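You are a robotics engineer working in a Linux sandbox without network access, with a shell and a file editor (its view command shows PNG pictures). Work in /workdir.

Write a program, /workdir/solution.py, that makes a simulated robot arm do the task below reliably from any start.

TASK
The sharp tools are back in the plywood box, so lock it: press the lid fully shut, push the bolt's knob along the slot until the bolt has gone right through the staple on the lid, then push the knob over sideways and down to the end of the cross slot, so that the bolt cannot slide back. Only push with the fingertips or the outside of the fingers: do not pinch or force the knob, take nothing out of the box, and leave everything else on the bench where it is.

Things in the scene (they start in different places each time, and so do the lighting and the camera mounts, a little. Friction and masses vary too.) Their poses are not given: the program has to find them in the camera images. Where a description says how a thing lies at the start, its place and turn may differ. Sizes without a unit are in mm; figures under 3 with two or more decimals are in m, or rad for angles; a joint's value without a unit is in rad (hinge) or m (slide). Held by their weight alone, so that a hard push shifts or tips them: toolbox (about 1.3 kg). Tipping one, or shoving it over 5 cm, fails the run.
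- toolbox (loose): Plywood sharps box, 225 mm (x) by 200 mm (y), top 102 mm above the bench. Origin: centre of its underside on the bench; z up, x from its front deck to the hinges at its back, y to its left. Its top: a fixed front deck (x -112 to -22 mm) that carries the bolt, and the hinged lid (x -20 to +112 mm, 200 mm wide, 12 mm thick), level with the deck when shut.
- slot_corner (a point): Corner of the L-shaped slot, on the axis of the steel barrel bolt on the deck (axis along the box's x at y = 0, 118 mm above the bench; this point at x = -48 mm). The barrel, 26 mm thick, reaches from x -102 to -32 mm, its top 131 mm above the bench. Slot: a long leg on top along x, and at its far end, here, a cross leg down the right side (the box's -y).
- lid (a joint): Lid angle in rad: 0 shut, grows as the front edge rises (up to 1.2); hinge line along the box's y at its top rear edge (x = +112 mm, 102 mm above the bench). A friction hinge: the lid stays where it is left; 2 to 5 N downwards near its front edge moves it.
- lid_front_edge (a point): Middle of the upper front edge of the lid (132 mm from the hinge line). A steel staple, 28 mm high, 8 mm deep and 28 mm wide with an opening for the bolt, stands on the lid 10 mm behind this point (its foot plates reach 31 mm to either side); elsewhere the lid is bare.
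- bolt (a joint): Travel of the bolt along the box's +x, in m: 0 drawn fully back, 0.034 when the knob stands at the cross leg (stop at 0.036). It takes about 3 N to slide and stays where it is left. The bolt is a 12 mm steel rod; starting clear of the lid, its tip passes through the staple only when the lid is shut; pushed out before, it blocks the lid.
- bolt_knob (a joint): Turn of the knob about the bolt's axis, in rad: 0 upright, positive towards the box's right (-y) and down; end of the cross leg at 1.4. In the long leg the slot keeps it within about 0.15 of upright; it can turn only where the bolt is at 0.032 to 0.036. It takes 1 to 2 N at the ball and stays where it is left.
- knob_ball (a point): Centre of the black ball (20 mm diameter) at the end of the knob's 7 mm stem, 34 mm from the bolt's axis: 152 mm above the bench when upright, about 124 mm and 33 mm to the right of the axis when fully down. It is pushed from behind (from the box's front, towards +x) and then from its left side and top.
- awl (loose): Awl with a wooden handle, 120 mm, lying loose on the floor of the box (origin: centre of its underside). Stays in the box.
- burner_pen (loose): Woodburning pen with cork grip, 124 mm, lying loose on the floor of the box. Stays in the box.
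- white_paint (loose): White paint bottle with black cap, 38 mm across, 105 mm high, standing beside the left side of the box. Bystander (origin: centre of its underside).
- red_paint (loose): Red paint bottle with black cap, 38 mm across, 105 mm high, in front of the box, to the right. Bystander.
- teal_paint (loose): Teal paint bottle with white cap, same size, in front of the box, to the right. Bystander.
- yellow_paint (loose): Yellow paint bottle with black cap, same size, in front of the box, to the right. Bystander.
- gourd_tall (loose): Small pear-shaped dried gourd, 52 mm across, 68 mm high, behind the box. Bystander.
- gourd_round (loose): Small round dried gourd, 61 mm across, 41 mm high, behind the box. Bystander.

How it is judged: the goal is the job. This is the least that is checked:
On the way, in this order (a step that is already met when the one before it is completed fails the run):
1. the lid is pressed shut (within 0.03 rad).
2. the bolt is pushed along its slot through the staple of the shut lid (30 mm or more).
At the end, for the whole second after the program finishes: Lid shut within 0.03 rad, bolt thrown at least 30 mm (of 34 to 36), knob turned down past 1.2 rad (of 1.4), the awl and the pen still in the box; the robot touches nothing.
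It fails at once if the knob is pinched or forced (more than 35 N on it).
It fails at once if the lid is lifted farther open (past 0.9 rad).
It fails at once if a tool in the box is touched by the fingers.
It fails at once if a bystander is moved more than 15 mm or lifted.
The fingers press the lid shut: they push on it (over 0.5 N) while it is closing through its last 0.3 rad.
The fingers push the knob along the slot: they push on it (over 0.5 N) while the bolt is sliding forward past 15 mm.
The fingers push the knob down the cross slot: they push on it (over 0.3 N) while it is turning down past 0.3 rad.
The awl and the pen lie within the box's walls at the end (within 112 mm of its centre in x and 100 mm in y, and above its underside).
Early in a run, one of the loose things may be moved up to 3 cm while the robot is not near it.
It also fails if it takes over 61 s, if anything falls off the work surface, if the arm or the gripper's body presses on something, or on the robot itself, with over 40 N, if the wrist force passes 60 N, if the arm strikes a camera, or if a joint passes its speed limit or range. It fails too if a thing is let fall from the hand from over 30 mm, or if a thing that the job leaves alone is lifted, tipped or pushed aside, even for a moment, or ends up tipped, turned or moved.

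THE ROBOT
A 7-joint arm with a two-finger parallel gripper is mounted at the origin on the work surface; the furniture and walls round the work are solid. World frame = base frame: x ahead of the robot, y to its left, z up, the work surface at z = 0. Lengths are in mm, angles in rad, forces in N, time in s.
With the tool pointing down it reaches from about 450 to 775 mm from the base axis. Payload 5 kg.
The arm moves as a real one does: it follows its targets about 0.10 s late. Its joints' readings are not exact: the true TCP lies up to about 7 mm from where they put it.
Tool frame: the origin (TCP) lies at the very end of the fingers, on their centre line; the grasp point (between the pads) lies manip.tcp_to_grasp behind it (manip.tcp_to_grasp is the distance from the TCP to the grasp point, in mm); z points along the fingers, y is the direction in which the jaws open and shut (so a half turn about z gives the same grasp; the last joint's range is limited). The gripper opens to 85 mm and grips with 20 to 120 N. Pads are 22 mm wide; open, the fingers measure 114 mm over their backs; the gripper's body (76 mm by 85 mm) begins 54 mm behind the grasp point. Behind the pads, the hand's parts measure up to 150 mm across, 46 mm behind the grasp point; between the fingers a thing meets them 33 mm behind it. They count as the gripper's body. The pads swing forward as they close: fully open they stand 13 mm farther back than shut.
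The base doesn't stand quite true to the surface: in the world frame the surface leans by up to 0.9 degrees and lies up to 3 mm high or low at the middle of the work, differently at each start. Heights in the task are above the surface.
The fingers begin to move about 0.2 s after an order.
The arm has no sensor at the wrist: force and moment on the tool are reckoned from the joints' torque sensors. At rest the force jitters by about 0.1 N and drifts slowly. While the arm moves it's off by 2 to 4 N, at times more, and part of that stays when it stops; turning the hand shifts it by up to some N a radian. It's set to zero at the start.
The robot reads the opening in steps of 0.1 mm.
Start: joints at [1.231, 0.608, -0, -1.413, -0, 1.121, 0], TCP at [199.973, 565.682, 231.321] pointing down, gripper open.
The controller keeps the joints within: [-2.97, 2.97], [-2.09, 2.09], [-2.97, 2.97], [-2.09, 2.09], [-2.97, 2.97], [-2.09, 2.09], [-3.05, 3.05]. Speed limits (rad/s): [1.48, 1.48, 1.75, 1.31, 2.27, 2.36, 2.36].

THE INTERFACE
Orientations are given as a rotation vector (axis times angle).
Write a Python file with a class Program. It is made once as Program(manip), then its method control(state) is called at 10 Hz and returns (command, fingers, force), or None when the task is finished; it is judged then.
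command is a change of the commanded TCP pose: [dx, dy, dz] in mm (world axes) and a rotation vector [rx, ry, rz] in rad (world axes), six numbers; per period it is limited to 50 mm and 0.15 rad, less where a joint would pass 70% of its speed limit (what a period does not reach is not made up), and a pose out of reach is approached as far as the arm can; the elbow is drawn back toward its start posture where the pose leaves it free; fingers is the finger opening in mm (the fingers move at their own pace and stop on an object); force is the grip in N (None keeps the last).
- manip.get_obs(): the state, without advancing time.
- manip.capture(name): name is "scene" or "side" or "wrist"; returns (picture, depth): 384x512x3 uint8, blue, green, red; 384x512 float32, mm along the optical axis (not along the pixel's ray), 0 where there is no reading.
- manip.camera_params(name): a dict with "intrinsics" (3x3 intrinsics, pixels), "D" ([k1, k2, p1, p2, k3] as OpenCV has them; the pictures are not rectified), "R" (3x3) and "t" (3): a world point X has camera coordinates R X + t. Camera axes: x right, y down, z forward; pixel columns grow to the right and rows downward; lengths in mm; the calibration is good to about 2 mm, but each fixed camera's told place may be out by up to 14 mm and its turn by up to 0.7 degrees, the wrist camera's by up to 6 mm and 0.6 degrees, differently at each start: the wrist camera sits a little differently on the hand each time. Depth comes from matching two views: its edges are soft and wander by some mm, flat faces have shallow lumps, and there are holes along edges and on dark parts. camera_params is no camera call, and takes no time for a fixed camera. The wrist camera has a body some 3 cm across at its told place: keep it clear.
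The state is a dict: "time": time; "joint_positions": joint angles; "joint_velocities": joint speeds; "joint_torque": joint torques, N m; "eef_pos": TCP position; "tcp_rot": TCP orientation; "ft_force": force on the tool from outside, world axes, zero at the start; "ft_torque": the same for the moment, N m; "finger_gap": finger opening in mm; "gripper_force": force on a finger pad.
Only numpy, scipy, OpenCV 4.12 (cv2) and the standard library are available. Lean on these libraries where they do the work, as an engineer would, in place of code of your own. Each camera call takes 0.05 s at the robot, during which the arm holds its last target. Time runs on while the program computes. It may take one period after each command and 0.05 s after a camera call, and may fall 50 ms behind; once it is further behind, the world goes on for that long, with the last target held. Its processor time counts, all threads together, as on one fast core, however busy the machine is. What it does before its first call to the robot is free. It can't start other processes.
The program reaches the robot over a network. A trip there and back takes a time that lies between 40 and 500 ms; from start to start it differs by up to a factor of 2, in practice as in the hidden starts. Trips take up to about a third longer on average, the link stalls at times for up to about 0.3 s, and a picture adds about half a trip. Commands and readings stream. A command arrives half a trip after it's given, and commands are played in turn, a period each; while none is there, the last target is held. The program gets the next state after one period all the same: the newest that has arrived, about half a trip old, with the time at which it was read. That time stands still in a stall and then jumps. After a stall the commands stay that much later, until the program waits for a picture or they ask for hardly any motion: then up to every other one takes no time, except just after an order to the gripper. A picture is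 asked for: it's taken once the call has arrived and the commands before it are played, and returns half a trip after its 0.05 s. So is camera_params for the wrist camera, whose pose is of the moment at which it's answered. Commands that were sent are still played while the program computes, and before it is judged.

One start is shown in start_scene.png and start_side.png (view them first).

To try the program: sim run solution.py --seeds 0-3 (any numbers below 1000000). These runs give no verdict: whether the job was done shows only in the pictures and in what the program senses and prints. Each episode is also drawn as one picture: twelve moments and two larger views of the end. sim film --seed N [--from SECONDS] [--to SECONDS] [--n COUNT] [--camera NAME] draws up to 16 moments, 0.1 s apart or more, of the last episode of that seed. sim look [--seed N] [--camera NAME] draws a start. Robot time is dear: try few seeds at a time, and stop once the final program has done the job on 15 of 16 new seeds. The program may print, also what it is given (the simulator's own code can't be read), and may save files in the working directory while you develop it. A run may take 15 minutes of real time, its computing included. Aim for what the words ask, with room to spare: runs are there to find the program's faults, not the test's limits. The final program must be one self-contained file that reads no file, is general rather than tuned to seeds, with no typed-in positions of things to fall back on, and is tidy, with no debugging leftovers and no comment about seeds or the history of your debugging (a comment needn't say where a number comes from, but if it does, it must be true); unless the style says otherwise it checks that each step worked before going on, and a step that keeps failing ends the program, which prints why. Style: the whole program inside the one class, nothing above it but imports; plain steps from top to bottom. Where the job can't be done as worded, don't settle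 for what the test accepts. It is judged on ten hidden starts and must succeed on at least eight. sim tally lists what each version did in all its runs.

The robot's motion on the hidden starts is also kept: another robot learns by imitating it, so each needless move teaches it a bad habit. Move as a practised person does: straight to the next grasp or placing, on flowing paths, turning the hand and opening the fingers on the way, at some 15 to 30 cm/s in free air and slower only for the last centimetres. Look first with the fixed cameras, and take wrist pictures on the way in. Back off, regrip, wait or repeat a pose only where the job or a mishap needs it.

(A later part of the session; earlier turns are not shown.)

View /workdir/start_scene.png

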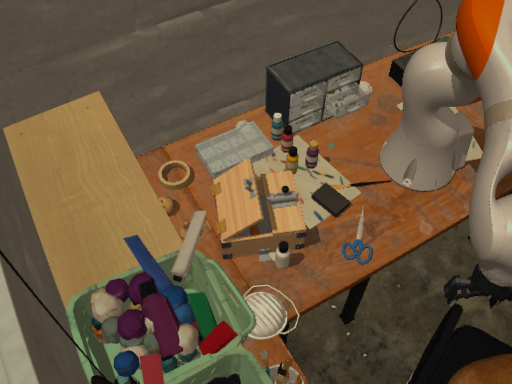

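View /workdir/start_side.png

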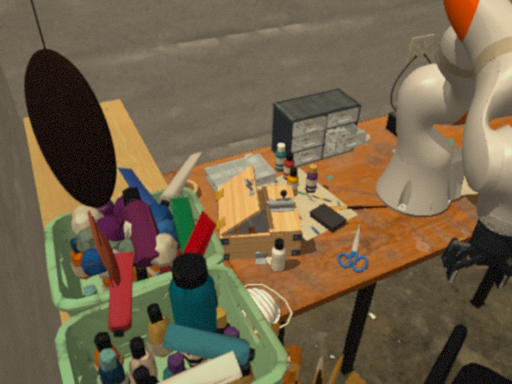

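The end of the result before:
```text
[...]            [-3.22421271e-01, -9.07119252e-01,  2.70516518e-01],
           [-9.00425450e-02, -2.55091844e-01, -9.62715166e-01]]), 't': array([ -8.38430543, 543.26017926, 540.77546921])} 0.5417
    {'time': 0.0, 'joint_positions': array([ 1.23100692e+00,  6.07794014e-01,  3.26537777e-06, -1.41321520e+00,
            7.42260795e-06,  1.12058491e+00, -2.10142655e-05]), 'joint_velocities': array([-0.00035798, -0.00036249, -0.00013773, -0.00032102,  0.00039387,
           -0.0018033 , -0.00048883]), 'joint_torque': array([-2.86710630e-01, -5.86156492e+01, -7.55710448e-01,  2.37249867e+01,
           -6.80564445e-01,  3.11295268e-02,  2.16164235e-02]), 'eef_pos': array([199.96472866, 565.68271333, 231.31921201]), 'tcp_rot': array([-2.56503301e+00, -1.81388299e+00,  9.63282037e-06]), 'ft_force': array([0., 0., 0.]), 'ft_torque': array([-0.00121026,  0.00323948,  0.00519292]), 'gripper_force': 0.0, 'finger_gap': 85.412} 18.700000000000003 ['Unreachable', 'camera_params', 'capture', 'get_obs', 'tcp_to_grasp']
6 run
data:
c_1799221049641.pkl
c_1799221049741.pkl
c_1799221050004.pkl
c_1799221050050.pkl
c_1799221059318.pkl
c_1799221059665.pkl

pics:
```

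```bash
cd /workdir; cat > v.py <<'E'
import pickle,glob,cv2,numpy as np
fs=sorted(glob.glob('data/c_*'))
rows=[]
for cam,(x0,y0) in (('scene',(160,100)),('side',(160,110))):
  T=[]
  for f in fs:
    d=pickle.load(open(f,'rb'))
    im,dp,p=d[cam]
    T.append(cv2.resize(im[y0:y0+190,x0:x0+200],None,fx=3,fy=3,interpolation=cv2.INTER_CUBIC))
    print(cam,-p['R'].T@p['t'])
  cv2.imwrite(cam+'.png',np.vstack([np.hstack(T[:3]),np.hstack(T[3:6])]))
d=pickle.load(open(fs[0],'rb'))
o=[]
for cam in ('scene','side','wrist'):
    im,dp,p=d[cam]
    c=cv2.applyColorMap((dp%400/400*255).astype(np.uint8),cv2.COLORMAP_TURBO);c[dp==0]=0
    o.append(np.vstack([im,c]))
cv2.imwrite('o.png',np.hstack(o))
from scipy.spatial.transform import Rotation as Ro
R=Ro.from_rotvec(d['st']['tcp_rot']).as_matrix();p=d['wrist'][2]
print(R,R.T@p['R'].T,R.T@(-p['R'].T@p['t']-d['st']['eef_pos']))
E
python3 v.py
```

View /workdir/scene.png

View /workdir/o.png

```text
scene [ 746.4213823   854.27662569 1234.37100037]
scene [ 760.1629438   829.69678022 1233.57308388]
scene [ 749.36460072  833.32148197 1233.29270154]
scene [ 794.59359251  861.69041406 1215.33681353]
scene [ 781.40283452  871.28478025 1246.78491814]
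scene [ 770.90110459  856.86812452 1231.94390814]
side [ 746.08239978 1040.45154534  974.53643946]
side [ 761.36231869 1031.50329711  961.38674537]
side [ 783.63592685 1033.37085735  981.58559038]
side [ 791.0055588  1044.45602436  970.50866466]
side [ 776.16309937 1044.75284773  973.63109623]
side [ 785.74557905 1020.1653488   976.70487044]
[[ 3.33303995e-01  9.42819413e-01 -1.69475500e-05]
 [ 9.42819414e-01 -3.33303996e-01 -3.24652881e-06]
 [-8.70957652e-06 -1.48963981e-05 -1.00000000e+00]] [[-1.54266358e-03 -9.62716271e-01 -2.70508781e-01]
 [ 9.99998640e-01 -1.64275745e-03  1.43610290e-04]
 [-5.82636280e-04 -2.70508192e-01  9.62717497e-01]] [  69.29409498    9.22125821 -142.33802208]
```

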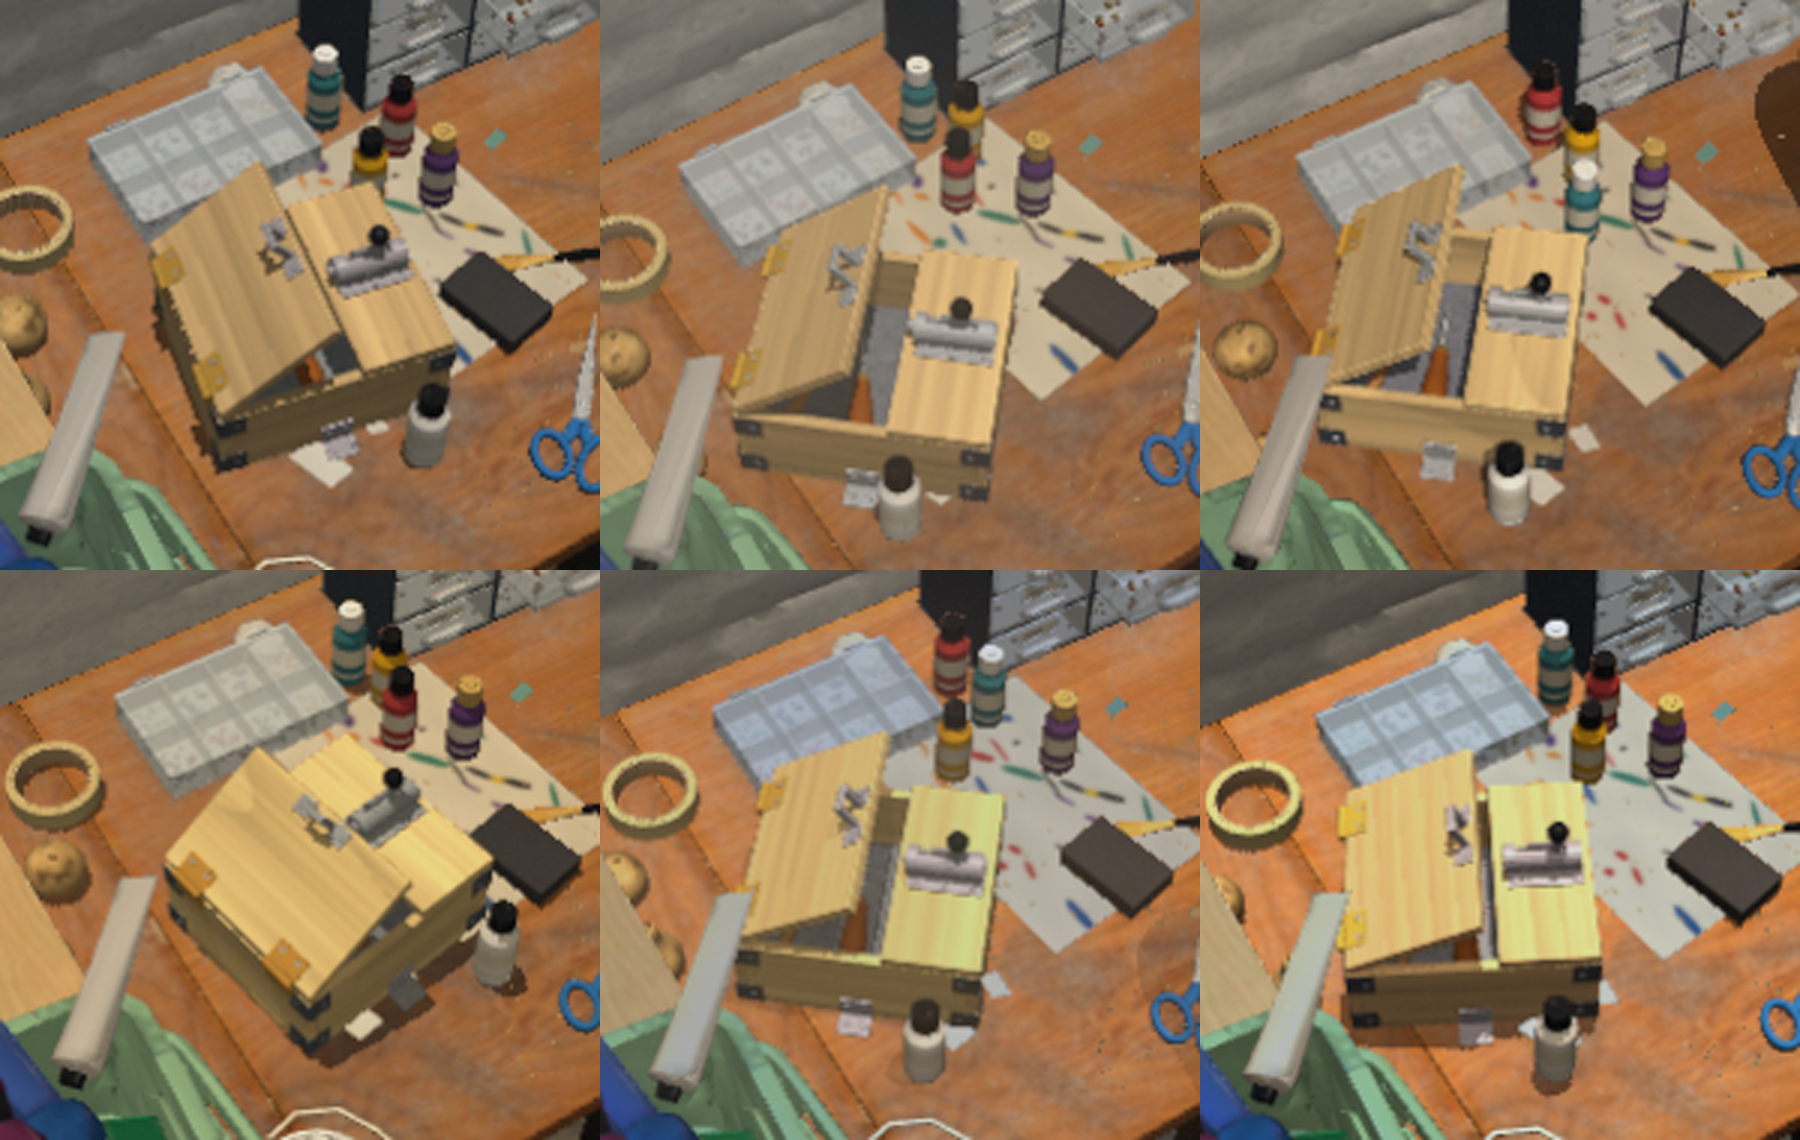

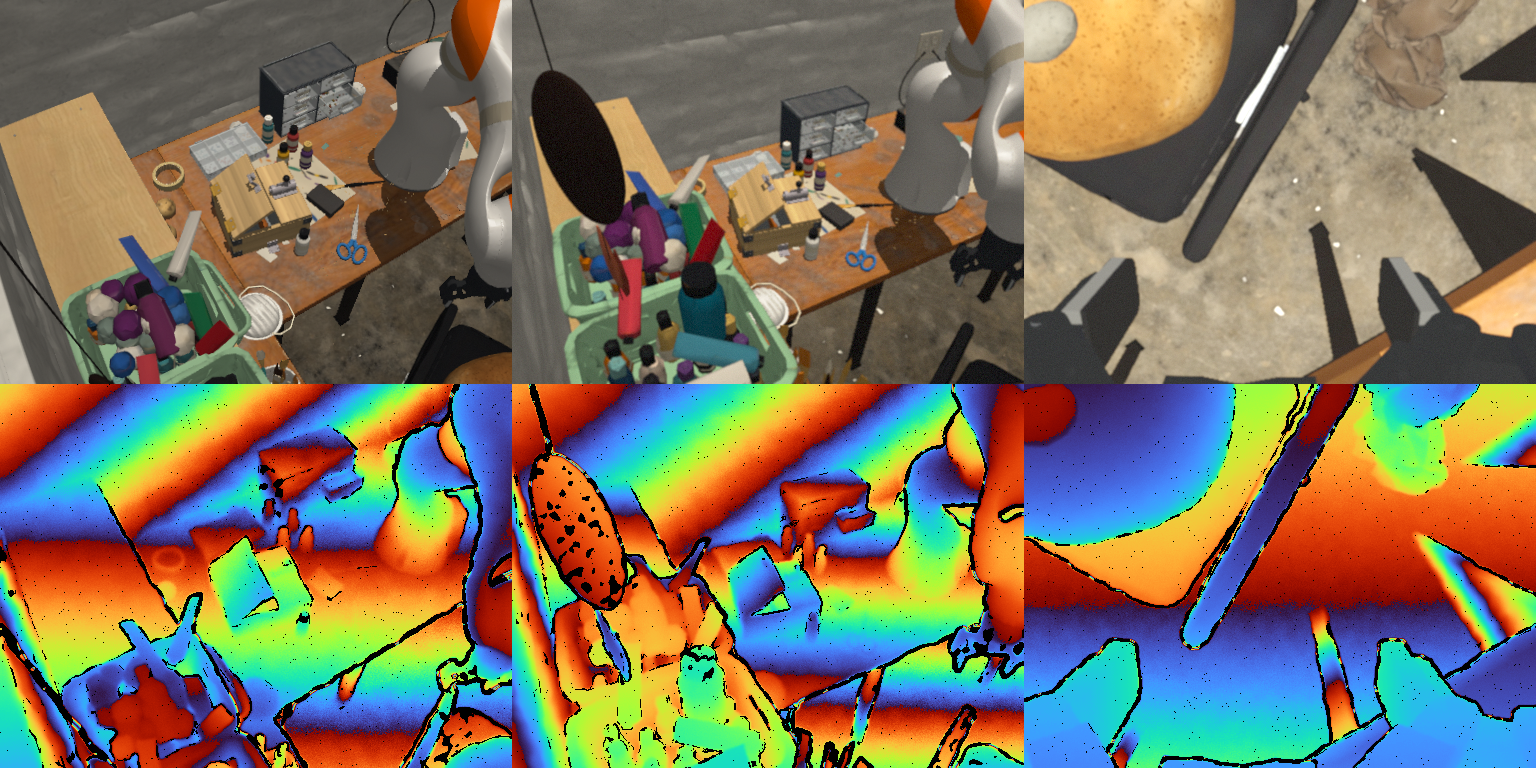

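```bash
cd /workdir; cat > u.py <<'E'
import pickle,glob,cv2,numpy as np
from scipy.spatial.transform import Rotation as Ro
def cloud(im,dp,p):
    v,u=np.mgrid[:384,:512]
    n=cv2.undistortPoints(np.dstack([u,v]).reshape(-1,1,2).astype(np.float32),p['intrinsics'],p['D']).reshape(384,512,2)
    X=np.dstack([n*dp[...,None],dp])
    return (X-p['t'])@p['R']
def top(P,C,x0,x1,y0,y1,s,r=1):
    o=np.argsort(P[:,2]);P=P[o];C=C[o]
    im=np.zeros((int((x1-x0)*s),int((y1-y0)*s),3),np.uint8)
    i=((x1-P[:,0])*s).astype(int);j=((y1-P[:,1])*s).astype(int)
    k=(i>=0)&(j>=0)&(i<im.shape[0]-r)&(j<im.shape[1]-r)
    for a in range(r+1):
      for b in range(r+1): im[i[k]+a,j[k]+b]=C[k]
    return im
def col(z,lo,hi): return cv2.applyColorMap(np.clip((z-lo)/(hi-lo)*255,0,255).astype(np.uint8).reshape(-1,1),cv2.COLORMAP_TURBO).reshape(-1,3)
E
cat > v.py <<'E'
from u import *
fs=sorted(glob.glob('data/c_*'))
T=[]
for f in fs:
    d=pickle.load(open(f,'rb'))
    im,dp,p=d['scene'];P=cloud(im,dp,p)[dp>0]
    T.append(top(P,col(P[:,2],-20,300),0,1000,-400,700,0.55,1))
cv2.imwrite('o.png',np.vstack([np.hstack(T[:3]),np.hstack(T[3:6])]))
E
python3 v.py
```

View /workdir/o.png

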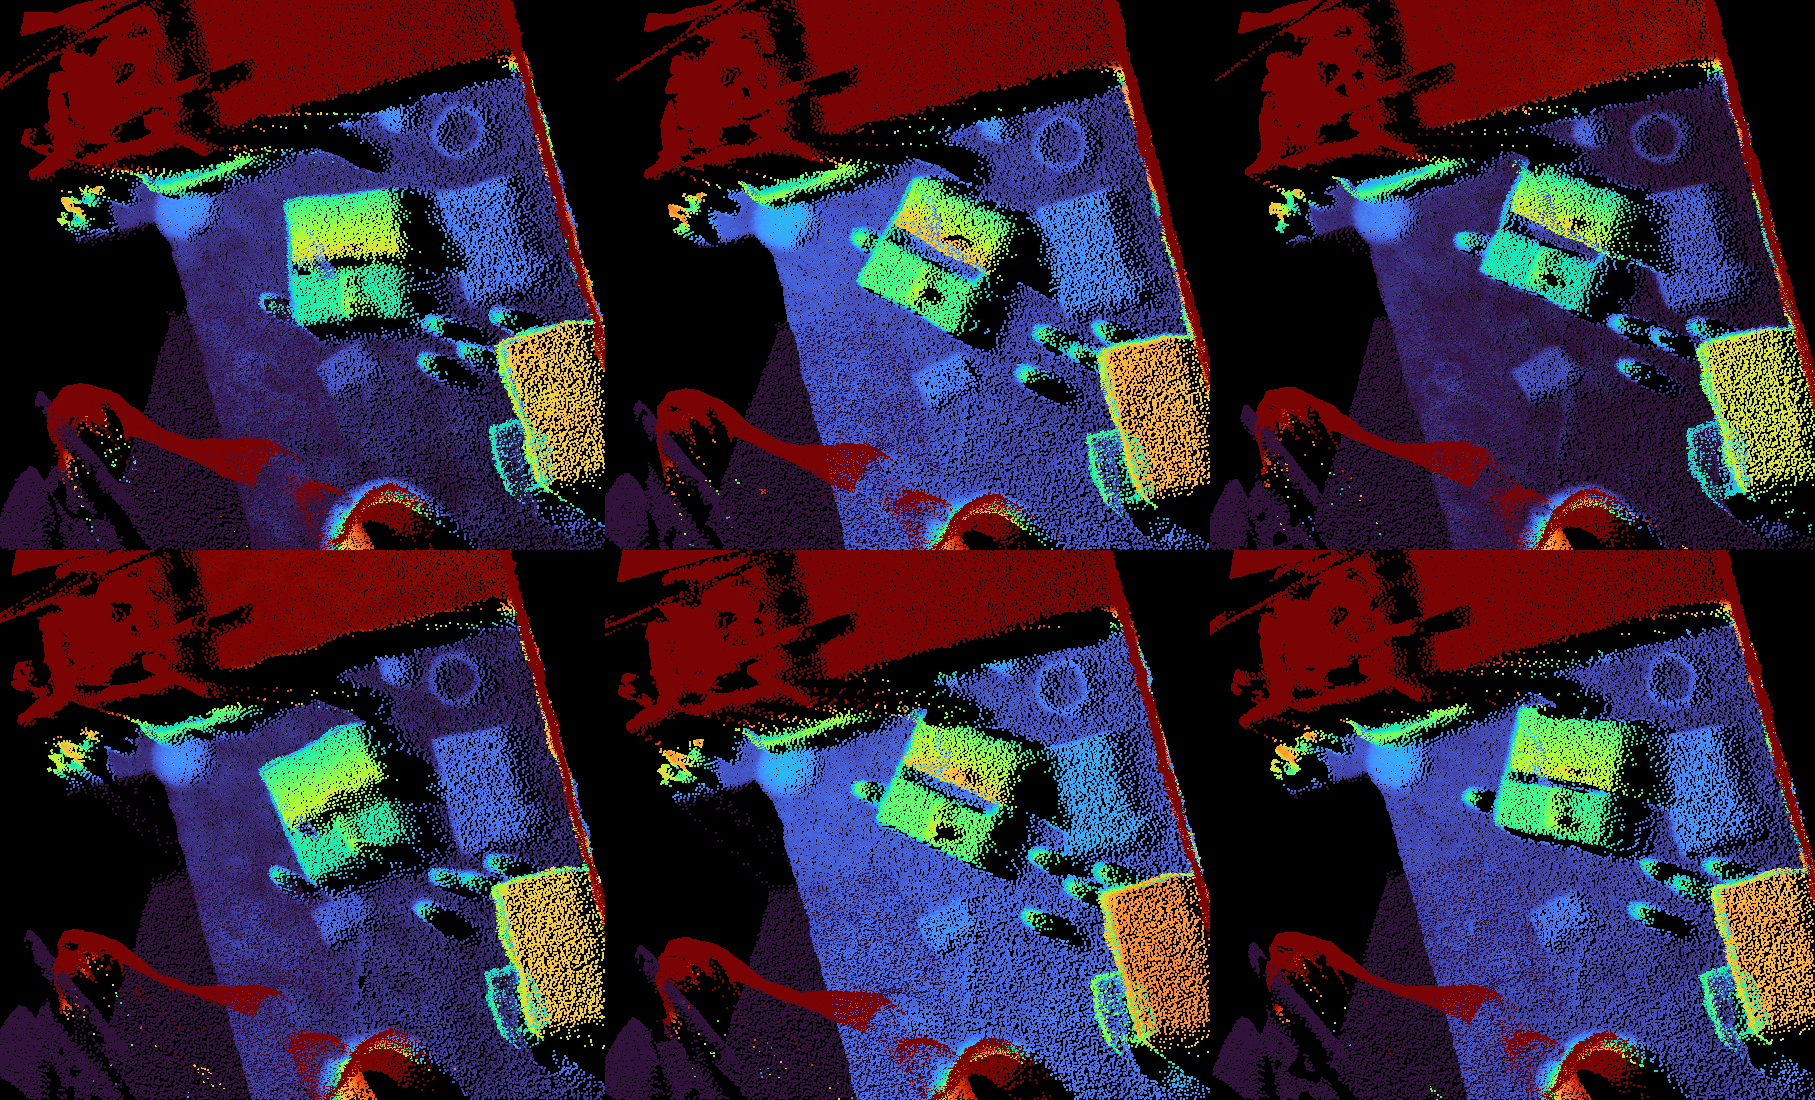

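```bash
cd /workdir; cat > v.py <<'E'
from u import *
fs=sorted(glob.glob('data/c_*'))
T=[]
for f in fs[:6]:
    d=pickle.load(open(f,'rb'))
    Ps=[]
    for c in('scene','side'):
        im,dp,p=d[c];Ps.append(cloud(im,dp,p)[dp>0])
    P=np.vstack(Ps)
    t=top(P,col(P[:,2],0,800),0,1000,-400,700,0.55,1)
    for x in range(0,1000,100): cv2.line(t,(0,int((1000-x)*.55)),(8,int((1000-x)*.55)),(255,255,255));cv2.putText(t,str(x),(10,int((1000-x)*.55)),0,.4,(255,255,255))
    for y in range(-400,700,100): cv2.putText(t,'|'+str(y),(int((700-y)*.55),545),0,.4,(255,255,255))
    T.append(t)
    k=(P[:,2]>250)&(P[:,0]>450)&(P[:,0]<760)&(P[:,1]>-100)&(P[:,1]<350)
    Q=P[k]
    print([ (z,Q[(Q[:,2]>z)&(Q[:,2]<z+50)][np.argmin(Q[(Q[:,2]>z)&(Q[:,2]<z+50)][:,0])].round()[:2].tolist()) for z in range(250,900,50) if ((Q[:,2]>z)&(Q[:,2]<z+50)).any()])
cv2.imwrite('o.png',np.vstack([np.hstack(T[:3]),np.hstack(T[3:6])]))
E
python3 v.py
```

View /workdir/o.png

```text
[(250, [708.0, 305.0]), (300, [718.0, 185.0]), (350, [732.0, 309.0]), (400, [719.0, 307.0]), (450, [718.0, 327.0])]
[(250, [711.0, 323.0]), (300, [715.0, 341.0]), (350, [738.0, 279.0]), (400, [706.0, 306.0]), (450, [710.0, 323.0])]
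[(250, [716.0, 341.0]), (300, [718.0, 159.0]), (350, [723.0, 232.0]), (400, [711.0, 316.0]), (450, [717.0, 336.0])]
[(250, [695.0, 21.0]), (300, [702.0, 96.0]), (350, [716.0, 217.0]), (400, [721.0, 247.0]), (450, [729.0, 315.0])]
[(250, [699.0, 350.0]), (300, [710.0, 243.0]), (350, [715.0, 241.0]), (400, [714.0, 315.0]), (450, [718.0, 333.0])]
[(250, [683.0, 336.0]), (300, [694.0, 109.0]), (350, [731.0, 267.0]), (400, [717.0, 295.0]), (450, [721.0, 314.0])]
```

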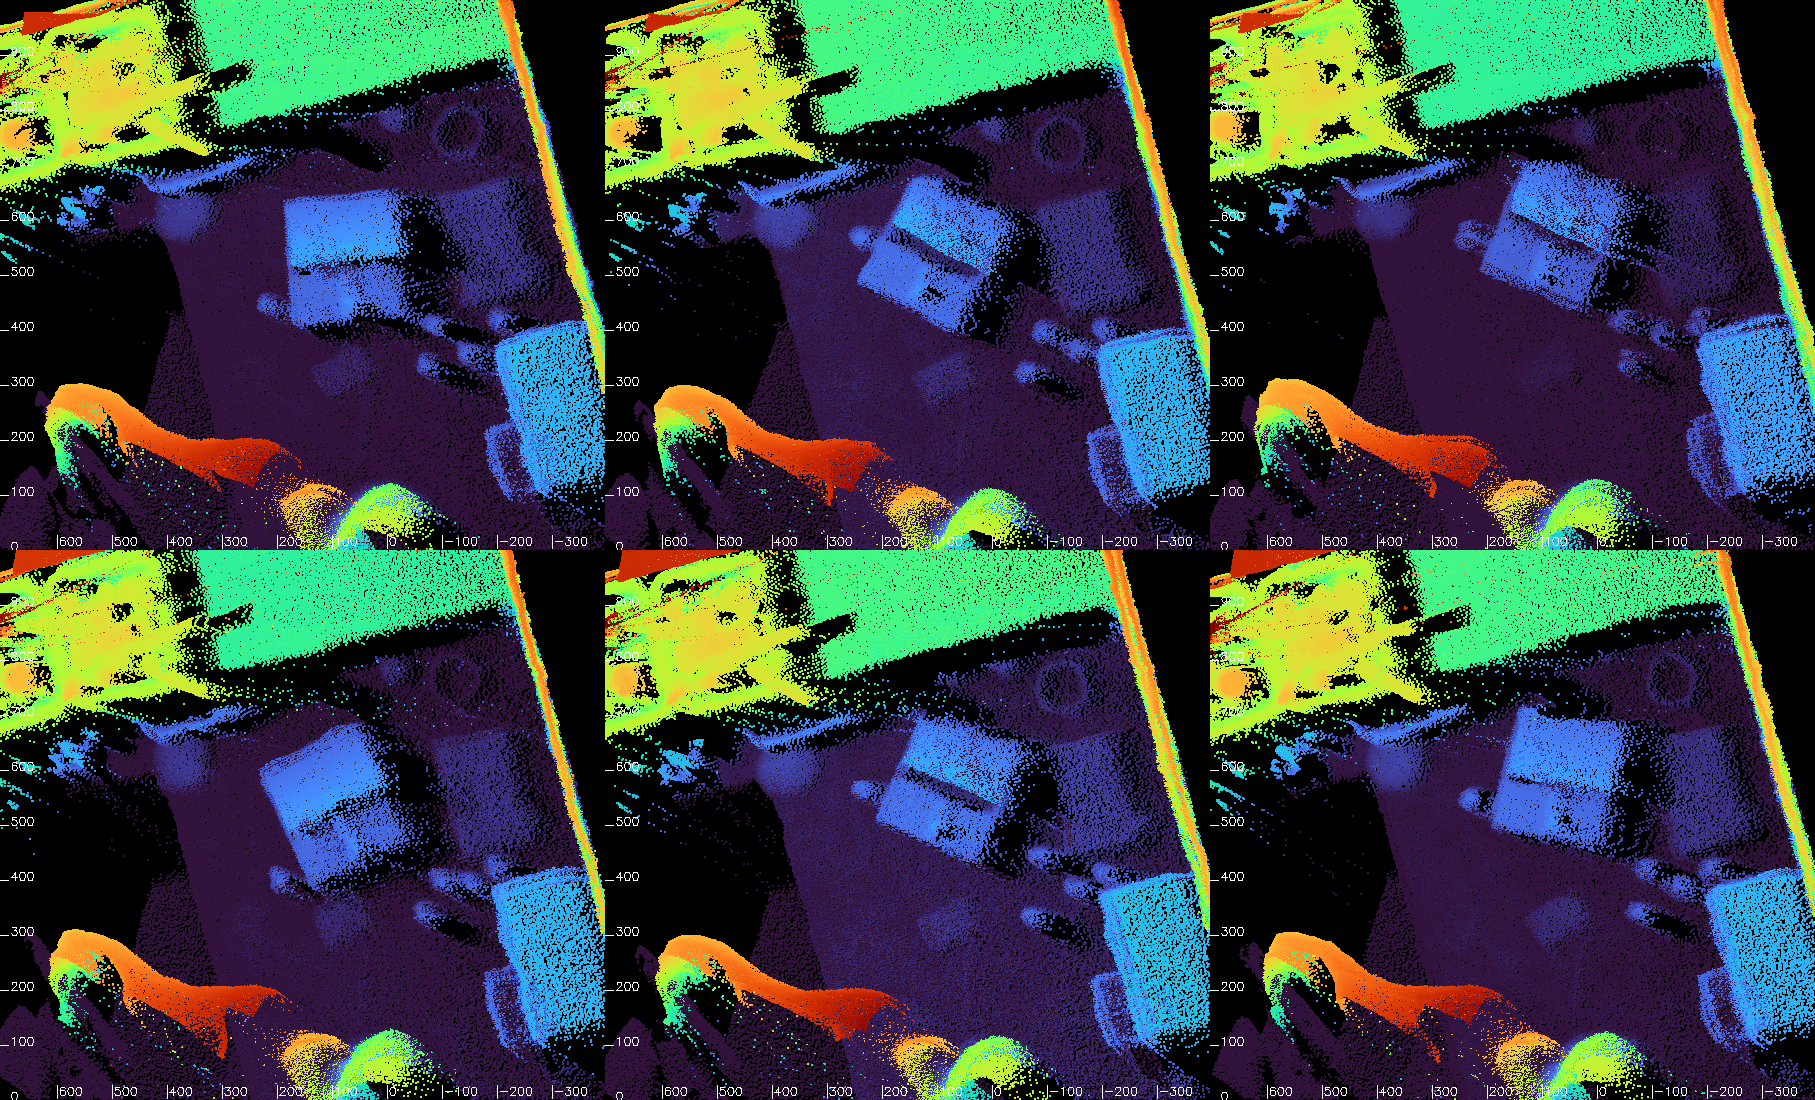

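```bash
cd /workdir; cat > co.py <<'E'
import numpy as np, cv2
from scipy.optimize import least_squares
from scipy.spatial.transform import Rotation
def bench(P):
    r=np.hypot(P[:,0],P[:,1])
    Q=P[(r>250)&(r<800)&(abs(P[:,2])<45)][::5]
    A=np.c_[Q[:,:2],np.ones(len(Q))]
    c=np.array([0,0,np.median(Q[:,2])])
    for tol in (15,10,6,5):
        k=abs(A@c-Q[:,2])<tol
        c=np.linalg.lstsq(A[k],Q[k,2],rcond=None)[0]
    return c
def search(P):
    cell=8.;n=225
    k=(abs(P[:,:2])<n*cell/2).all(1)&(P[:,2]<230)
    Q=P[k];ij=(Q[:,:2]/cell+n/2).astype(int)
    H=np.full((n,n),-999,np.float32);np.maximum.at(H,(ij[:,0],ij[:,1]),Q[:,2])
    seen=H>-999
    u,v=(np.mgrid[-24:25,-24:25]*cell)
    deck=np.where(abs(H-104)<12,1,np.where(seen,-.5,0)).astype(np.float32)
    lid=np.where(H>105,1,np.where(seen,-1,0)).astype(np.float32)
    high=(H>80).astype(np.float32)
    best=(-1e9,)
    for yaw in np.radians(np.arange(-90,91,7.5)):
        x=u*np.cos(yaw)+v*np.sin(yaw);y=-u*np.sin(yaw)+v*np.cos(yaw)
        side=abs(y)<100
        ring=(abs(x)<135)&(abs(y)<125)&~((abs(x)<115)&(abs(y)<103))
        s=sum(cv2.filter2D(a,-1,b.astype(np.float32)) for a,b in((deck,side&(x>-112)&(x<-22)),(lid,side&(x>10)&(x<112)),(-high,ring)))
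        i,j=np.unravel_index(s.argmax(),s.shape)
        best=max(best,(s[i,j],(i+.5-n/2)*cell,(j+.5-n/2)*cell,yaw))
    return best
if __name__=='__main__':
    from u import *
    import time
    T=[]
    for f in sorted(glob.glob('data/c_*')):
      d=pickle.load(open(f,'rb'))
      for c in('scene','side'):
        im,dp,p=d[c];P=cloud(im,dp,p)[dp>0]
        t=time.time()
        b=bench(P);P[:,2]-=P[:,:2]@b[:2]+b[2]
        s=search(P);print(c,b.round(3),np.round(s,2),time.time()-t)
        R=Ro.from_euler('z',s[3]).as_matrix()
        Q=(P-[s[1],s[2],0])@R
        t=top(Q,im[dp>0],-150,150,-150,150,1,2);cv2.rectangle(t,(50,38),(250,262),(0,255,0));T.append(t)
    cv2.imwrite('o.png',np.vstack([np.hstack(T[0::2]),np.hstack(T[1::2])]))
E
python3 co.py
```

View /workdir/o.png

```text
scene [ 1.7000e-02 -2.0000e-03 -1.4528e+01] [4.07e+02 5.28e+02 7.20e+01 1.30e-01] 0.5748863220214844
side [ 0.019 -0.01  -3.981] [3.83e+02 5.20e+02 7.20e+01 1.30e-01] 0.5893127918243408
scene [-6.000e-03  1.700e-02  9.735e+00] [ 4.25e+02  5.36e+02  1.04e+02 -5.20e-01] 0.6334402561187744
side [-0.009  0.01  -4.576] [ 3.745e+02  5.440e+02  9.600e+01 -5.200e-01] 0.649245023727417
scene [ 2.0000e-03  1.9000e-02 -1.7396e+01] [ 4.04e+02  5.68e+02  7.20e+01 -3.90e-01] 0.5452923774719238
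side [ 1.200e-02  1.200e-02 -2.141e+01] [ 3.86e+02  5.92e+02  7.20e+01 -3.90e-01] 0.5456233024597168
scene [-1.100e-02  3.000e-03 -3.068e+00] [4.20e+02 5.36e+02 9.60e+01 3.90e-01] 0.4867885112762451
side [-1.300e-02 -8.000e-03  9.953e+00] [3.76e+02 5.20e+02 8.80e+01 3.90e-01] 0.5441288948059082
scene [-1.4000e-02 -5.0000e-03  2.3088e+01] [ 4.01e+02  5.68e+02  7.20e+01 -3.90e-01] 0.6753051280975342
side [-1.40e-02 -1.00e-03 -1.62e+00] [ 4.05e+02  5.76e+02  7.20e+01 -3.90e-01] 0.7569320201873779
scene [-4.000e-03  7.000e-03  5.822e+00] [ 4.225e+02  5.840e+02  6.400e+01 -2.600e-01] 0.6905570030212402
side [ 0.     0.015 -4.274] [ 4.05e+02  5.76e+02  6.40e+01 -2.60e-01] 0.6981940269470215
```

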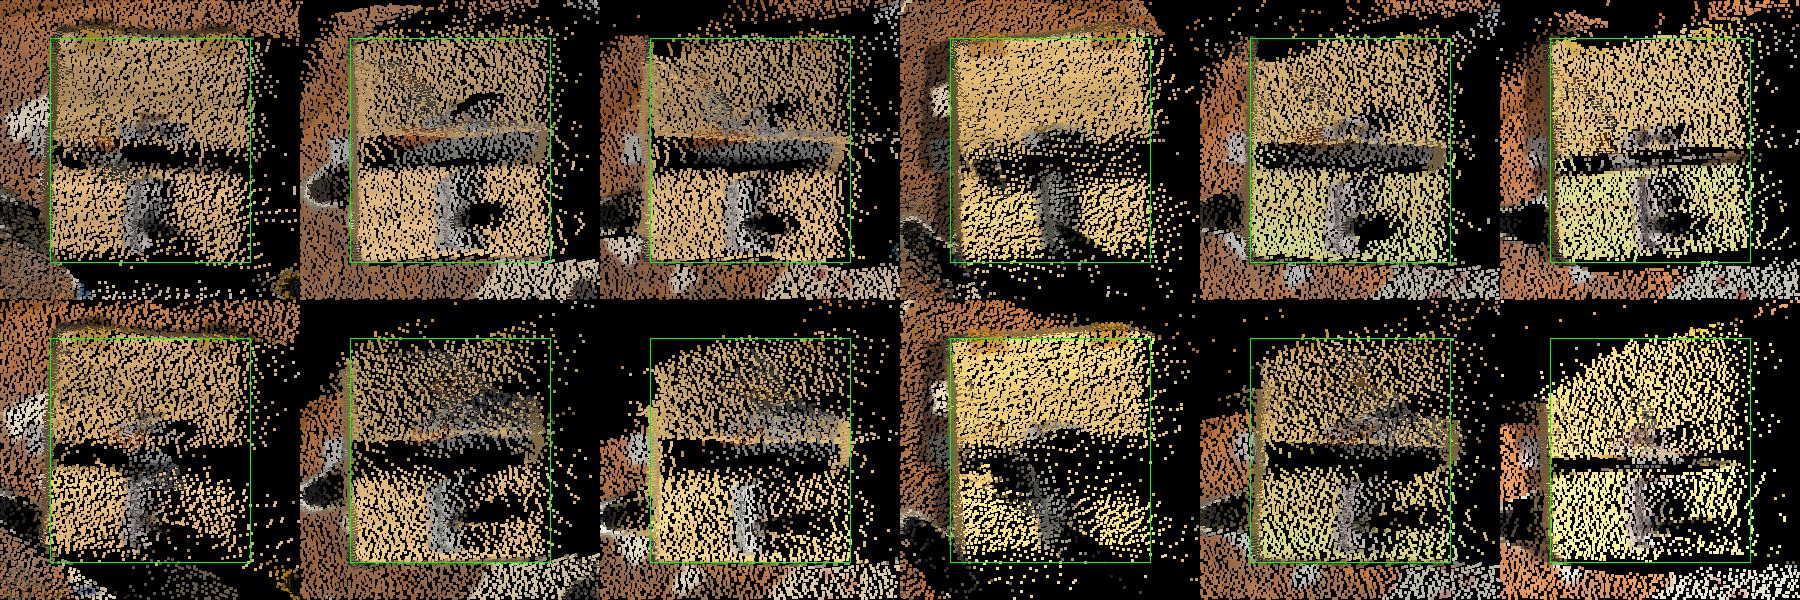

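```bash
cd /workdir; (sed '/^if __name__/,$d' co.py; sed -n '/^def cloud/,/^def top/p' u.py | sed '$d'; cat <<'E'
import pickle,time
class Program:
    def __init__(s,m):
        s.m=m;s.g=s.run();s.log=[];s.pics=[]
    def control(s,st):
        s.st=st;s.log.append(st)
        return next(s.g,None)
    def move(s,p,R,v=250):
        n=int(max(np.linalg.norm(p-s.p)/v*15,4));d=p-s.p;r=(R*s.R.inv()).as_rotvec()
        t=np.linspace(0,1,n+1);w=np.diff(t*t*(3-2*t))
        for a in w: yield np.r_[d*a,r*a],0,20
        s.p=p;s.R=R
    def pic(s):
        for i in range(3): yield np.zeros(6),0,20
        s.pics.append(s.m.capture('wrist')+(s.m.camera_params('wrist'),s.m.get_obs()))
        print(s.m.get_obs()['time'],s.m.get_obs()['eef_pos']-s.p,s.m.get_obs()['joint_positions'].round(2),s.m.get_obs()['ft_force'].round(1))
    def run(s):
        s.p=s.st['eef_pos'];s.R=Rotation.from_rotvec(s.st['tcp_rot'])
        im,dp=s.m.capture('scene');P=cloud(im,dp,s.m.camera_params('scene'))[dp>0]
        b=bench(P);P[:,2]-=P[:,:2]@b[:2]+b[2]
        _,x,y,yaw=search(P);B=Rotation.from_euler('z',yaw);R=B*Rotation.from_euler('x',np.pi)
        for q in ([-10,55,250],[-60,30,215],[-110,0,190]):
            yield from s.move(B.apply(q)+[x,y,0],R)
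            yield from s.pic()
        pickle.dump(dict(pics=s.pics,log=s.log,box=(x,y,yaw)),open('data/w_%d.pkl'%(time.time()*1000),'wb'))
E
) > ex.py; sim run ex.py --seeds 0-3
cat > v.py <<'E'
from u import *
T=[]
for f in sorted(glob.glob('data/w_*')):
    d=pickle.load(open(f,'rb'))
    T.append(np.hstack([p[0] for p in d['pics']]))
cv2.imwrite('o.png',np.vstack(T))
T=[]
for f in sorted(glob.glob('data/w_*'))[:3]:
    d=pickle.load(open(f,'rb'))
    T.append(np.hstack([col(cloud(*p[:3])[...,2].ravel(),60,220).reshape(384,512,3)*(p[1]>0)[...,None] for p in d['pics']]))
cv2.imwrite('o2.png',np.vstack(T))
E
python3 v.py
```

View /workdir/o.png

View /workdir/o2.png

```text
seed 0: ran (7.2 s, 0.35 s of it while the program computed)
  peaks (forces smoothed over 0.04 s; joint_speed as a share of its limit): {'wrist_N': 2.66, 'joint_speed': 0.53}
  printed:
    4.1333 [-0.00162613 -0.01421086 -0.00775108] [ 0.46  0.55 -0.27 -1.48  0.15  1.14  0.69] [ 2.  -6.3 -1.5]
    5.0083 [ 0.0114797  -0.01891468 -0.00167711] [ 0.47  0.48 -0.21 -1.68  0.11  0.99  0.74] [ 2.3 -6.5 -0.7]
    5.875 [-0.00355079 -0.00235017 -0.00226179] [ 0.48  0.4  -0.17 -1.87  0.09  0.87  0.8 ] [ 3.4 -7.1 -1.1]
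seed 1: ran (7.11 s, 0.27 s of it while the program computed)
  peaks (forces smoothed over 0.04 s; joint_speed as a share of its limit): {'wrist_N': 2.69, 'joint_speed': 0.45}
  printed:
    3.975 [ 0.01705826 -0.00355978  0.01035315] [ 0.42  0.44 -0.19 -1.64  0.09  1.07 -0.19] [-1.6  2.5 -1.1]
    4.8833 [0.00377232 0.00916182 0.00462615] [ 0.34  0.39 -0.16 -1.82  0.08  0.94 -0.25] [-2.5 -0.2 -1. ]
    5.775 [ 0.01143417 -0.03236805  0.01055606] [ 0.25  0.34 -0.15 -1.96  0.07  0.84 -0.33] [-2.7  0.2  1.3]
seed 2: ran (7.66 s, 0.34 s of it while the program computed)
  peaks (forces smoothed over 0.04 s; joint_speed as a share of its limit): {'wrist_N': 3.86, 'joint_speed': 0.57}
  printed:
    4.425 [ 0.01695255 -0.01204589  0.00237202] [ 0.38  0.59 -0.25 -1.42  0.15  1.16  0.5 ] [-1.  -1.6  1.8]
    5.45 [ 0.01069203 -0.01212846 -0.0003696 ] [ 0.37  0.5  -0.19 -1.64  0.11  1.01  0.54] [-0.4 -1.8  0.4]
    6.3333 [ 0.02386483 -0.00294834  0.01042357] [ 0.36  0.42 -0.15 -1.84  0.08  0.88  0.56] [-1.2 -0.3  0.3]
seed 3: ran (7.17 s, 0.33 s of it while the program computed)
  peaks (forces smoothed over 0.04 s; joint_speed as a share of its limit): {'wrist_N': 2.69, 'joint_speed': 0.5}
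  printed:
    4.1 [ 0.00704942 -0.0159267   0.00075762] [ 0.41  0.44 -0.22 -1.64  0.11  1.07  0.02] [-1.8 -1.4 -2.7]
    4.9667 [ 0.00732826 -0.00921291  0.00685785] [ 0.35  0.38 -0.19 -1.84  0.08  0.94 -0.  ] [-0.8 -0.6 -1.2]
    5.85 [ 0.01073194 -0.00940462  0.0082721 ] [ 0.29  0.31 -0.18 -2.    0.08  0.83 -0.06] [ 2.  -1.8 -2.2]
seed 0 drawn, picture: /workdir/pics/film_10_0.png
seed 1 drawn, picture: /workdir/pics/film_10_1.png
seed 2 drawn, picture: /workdir/pics/film_10_2.png
seed 3 drawn, picture: /workdir/pics/film_10_3.png
4 run
```

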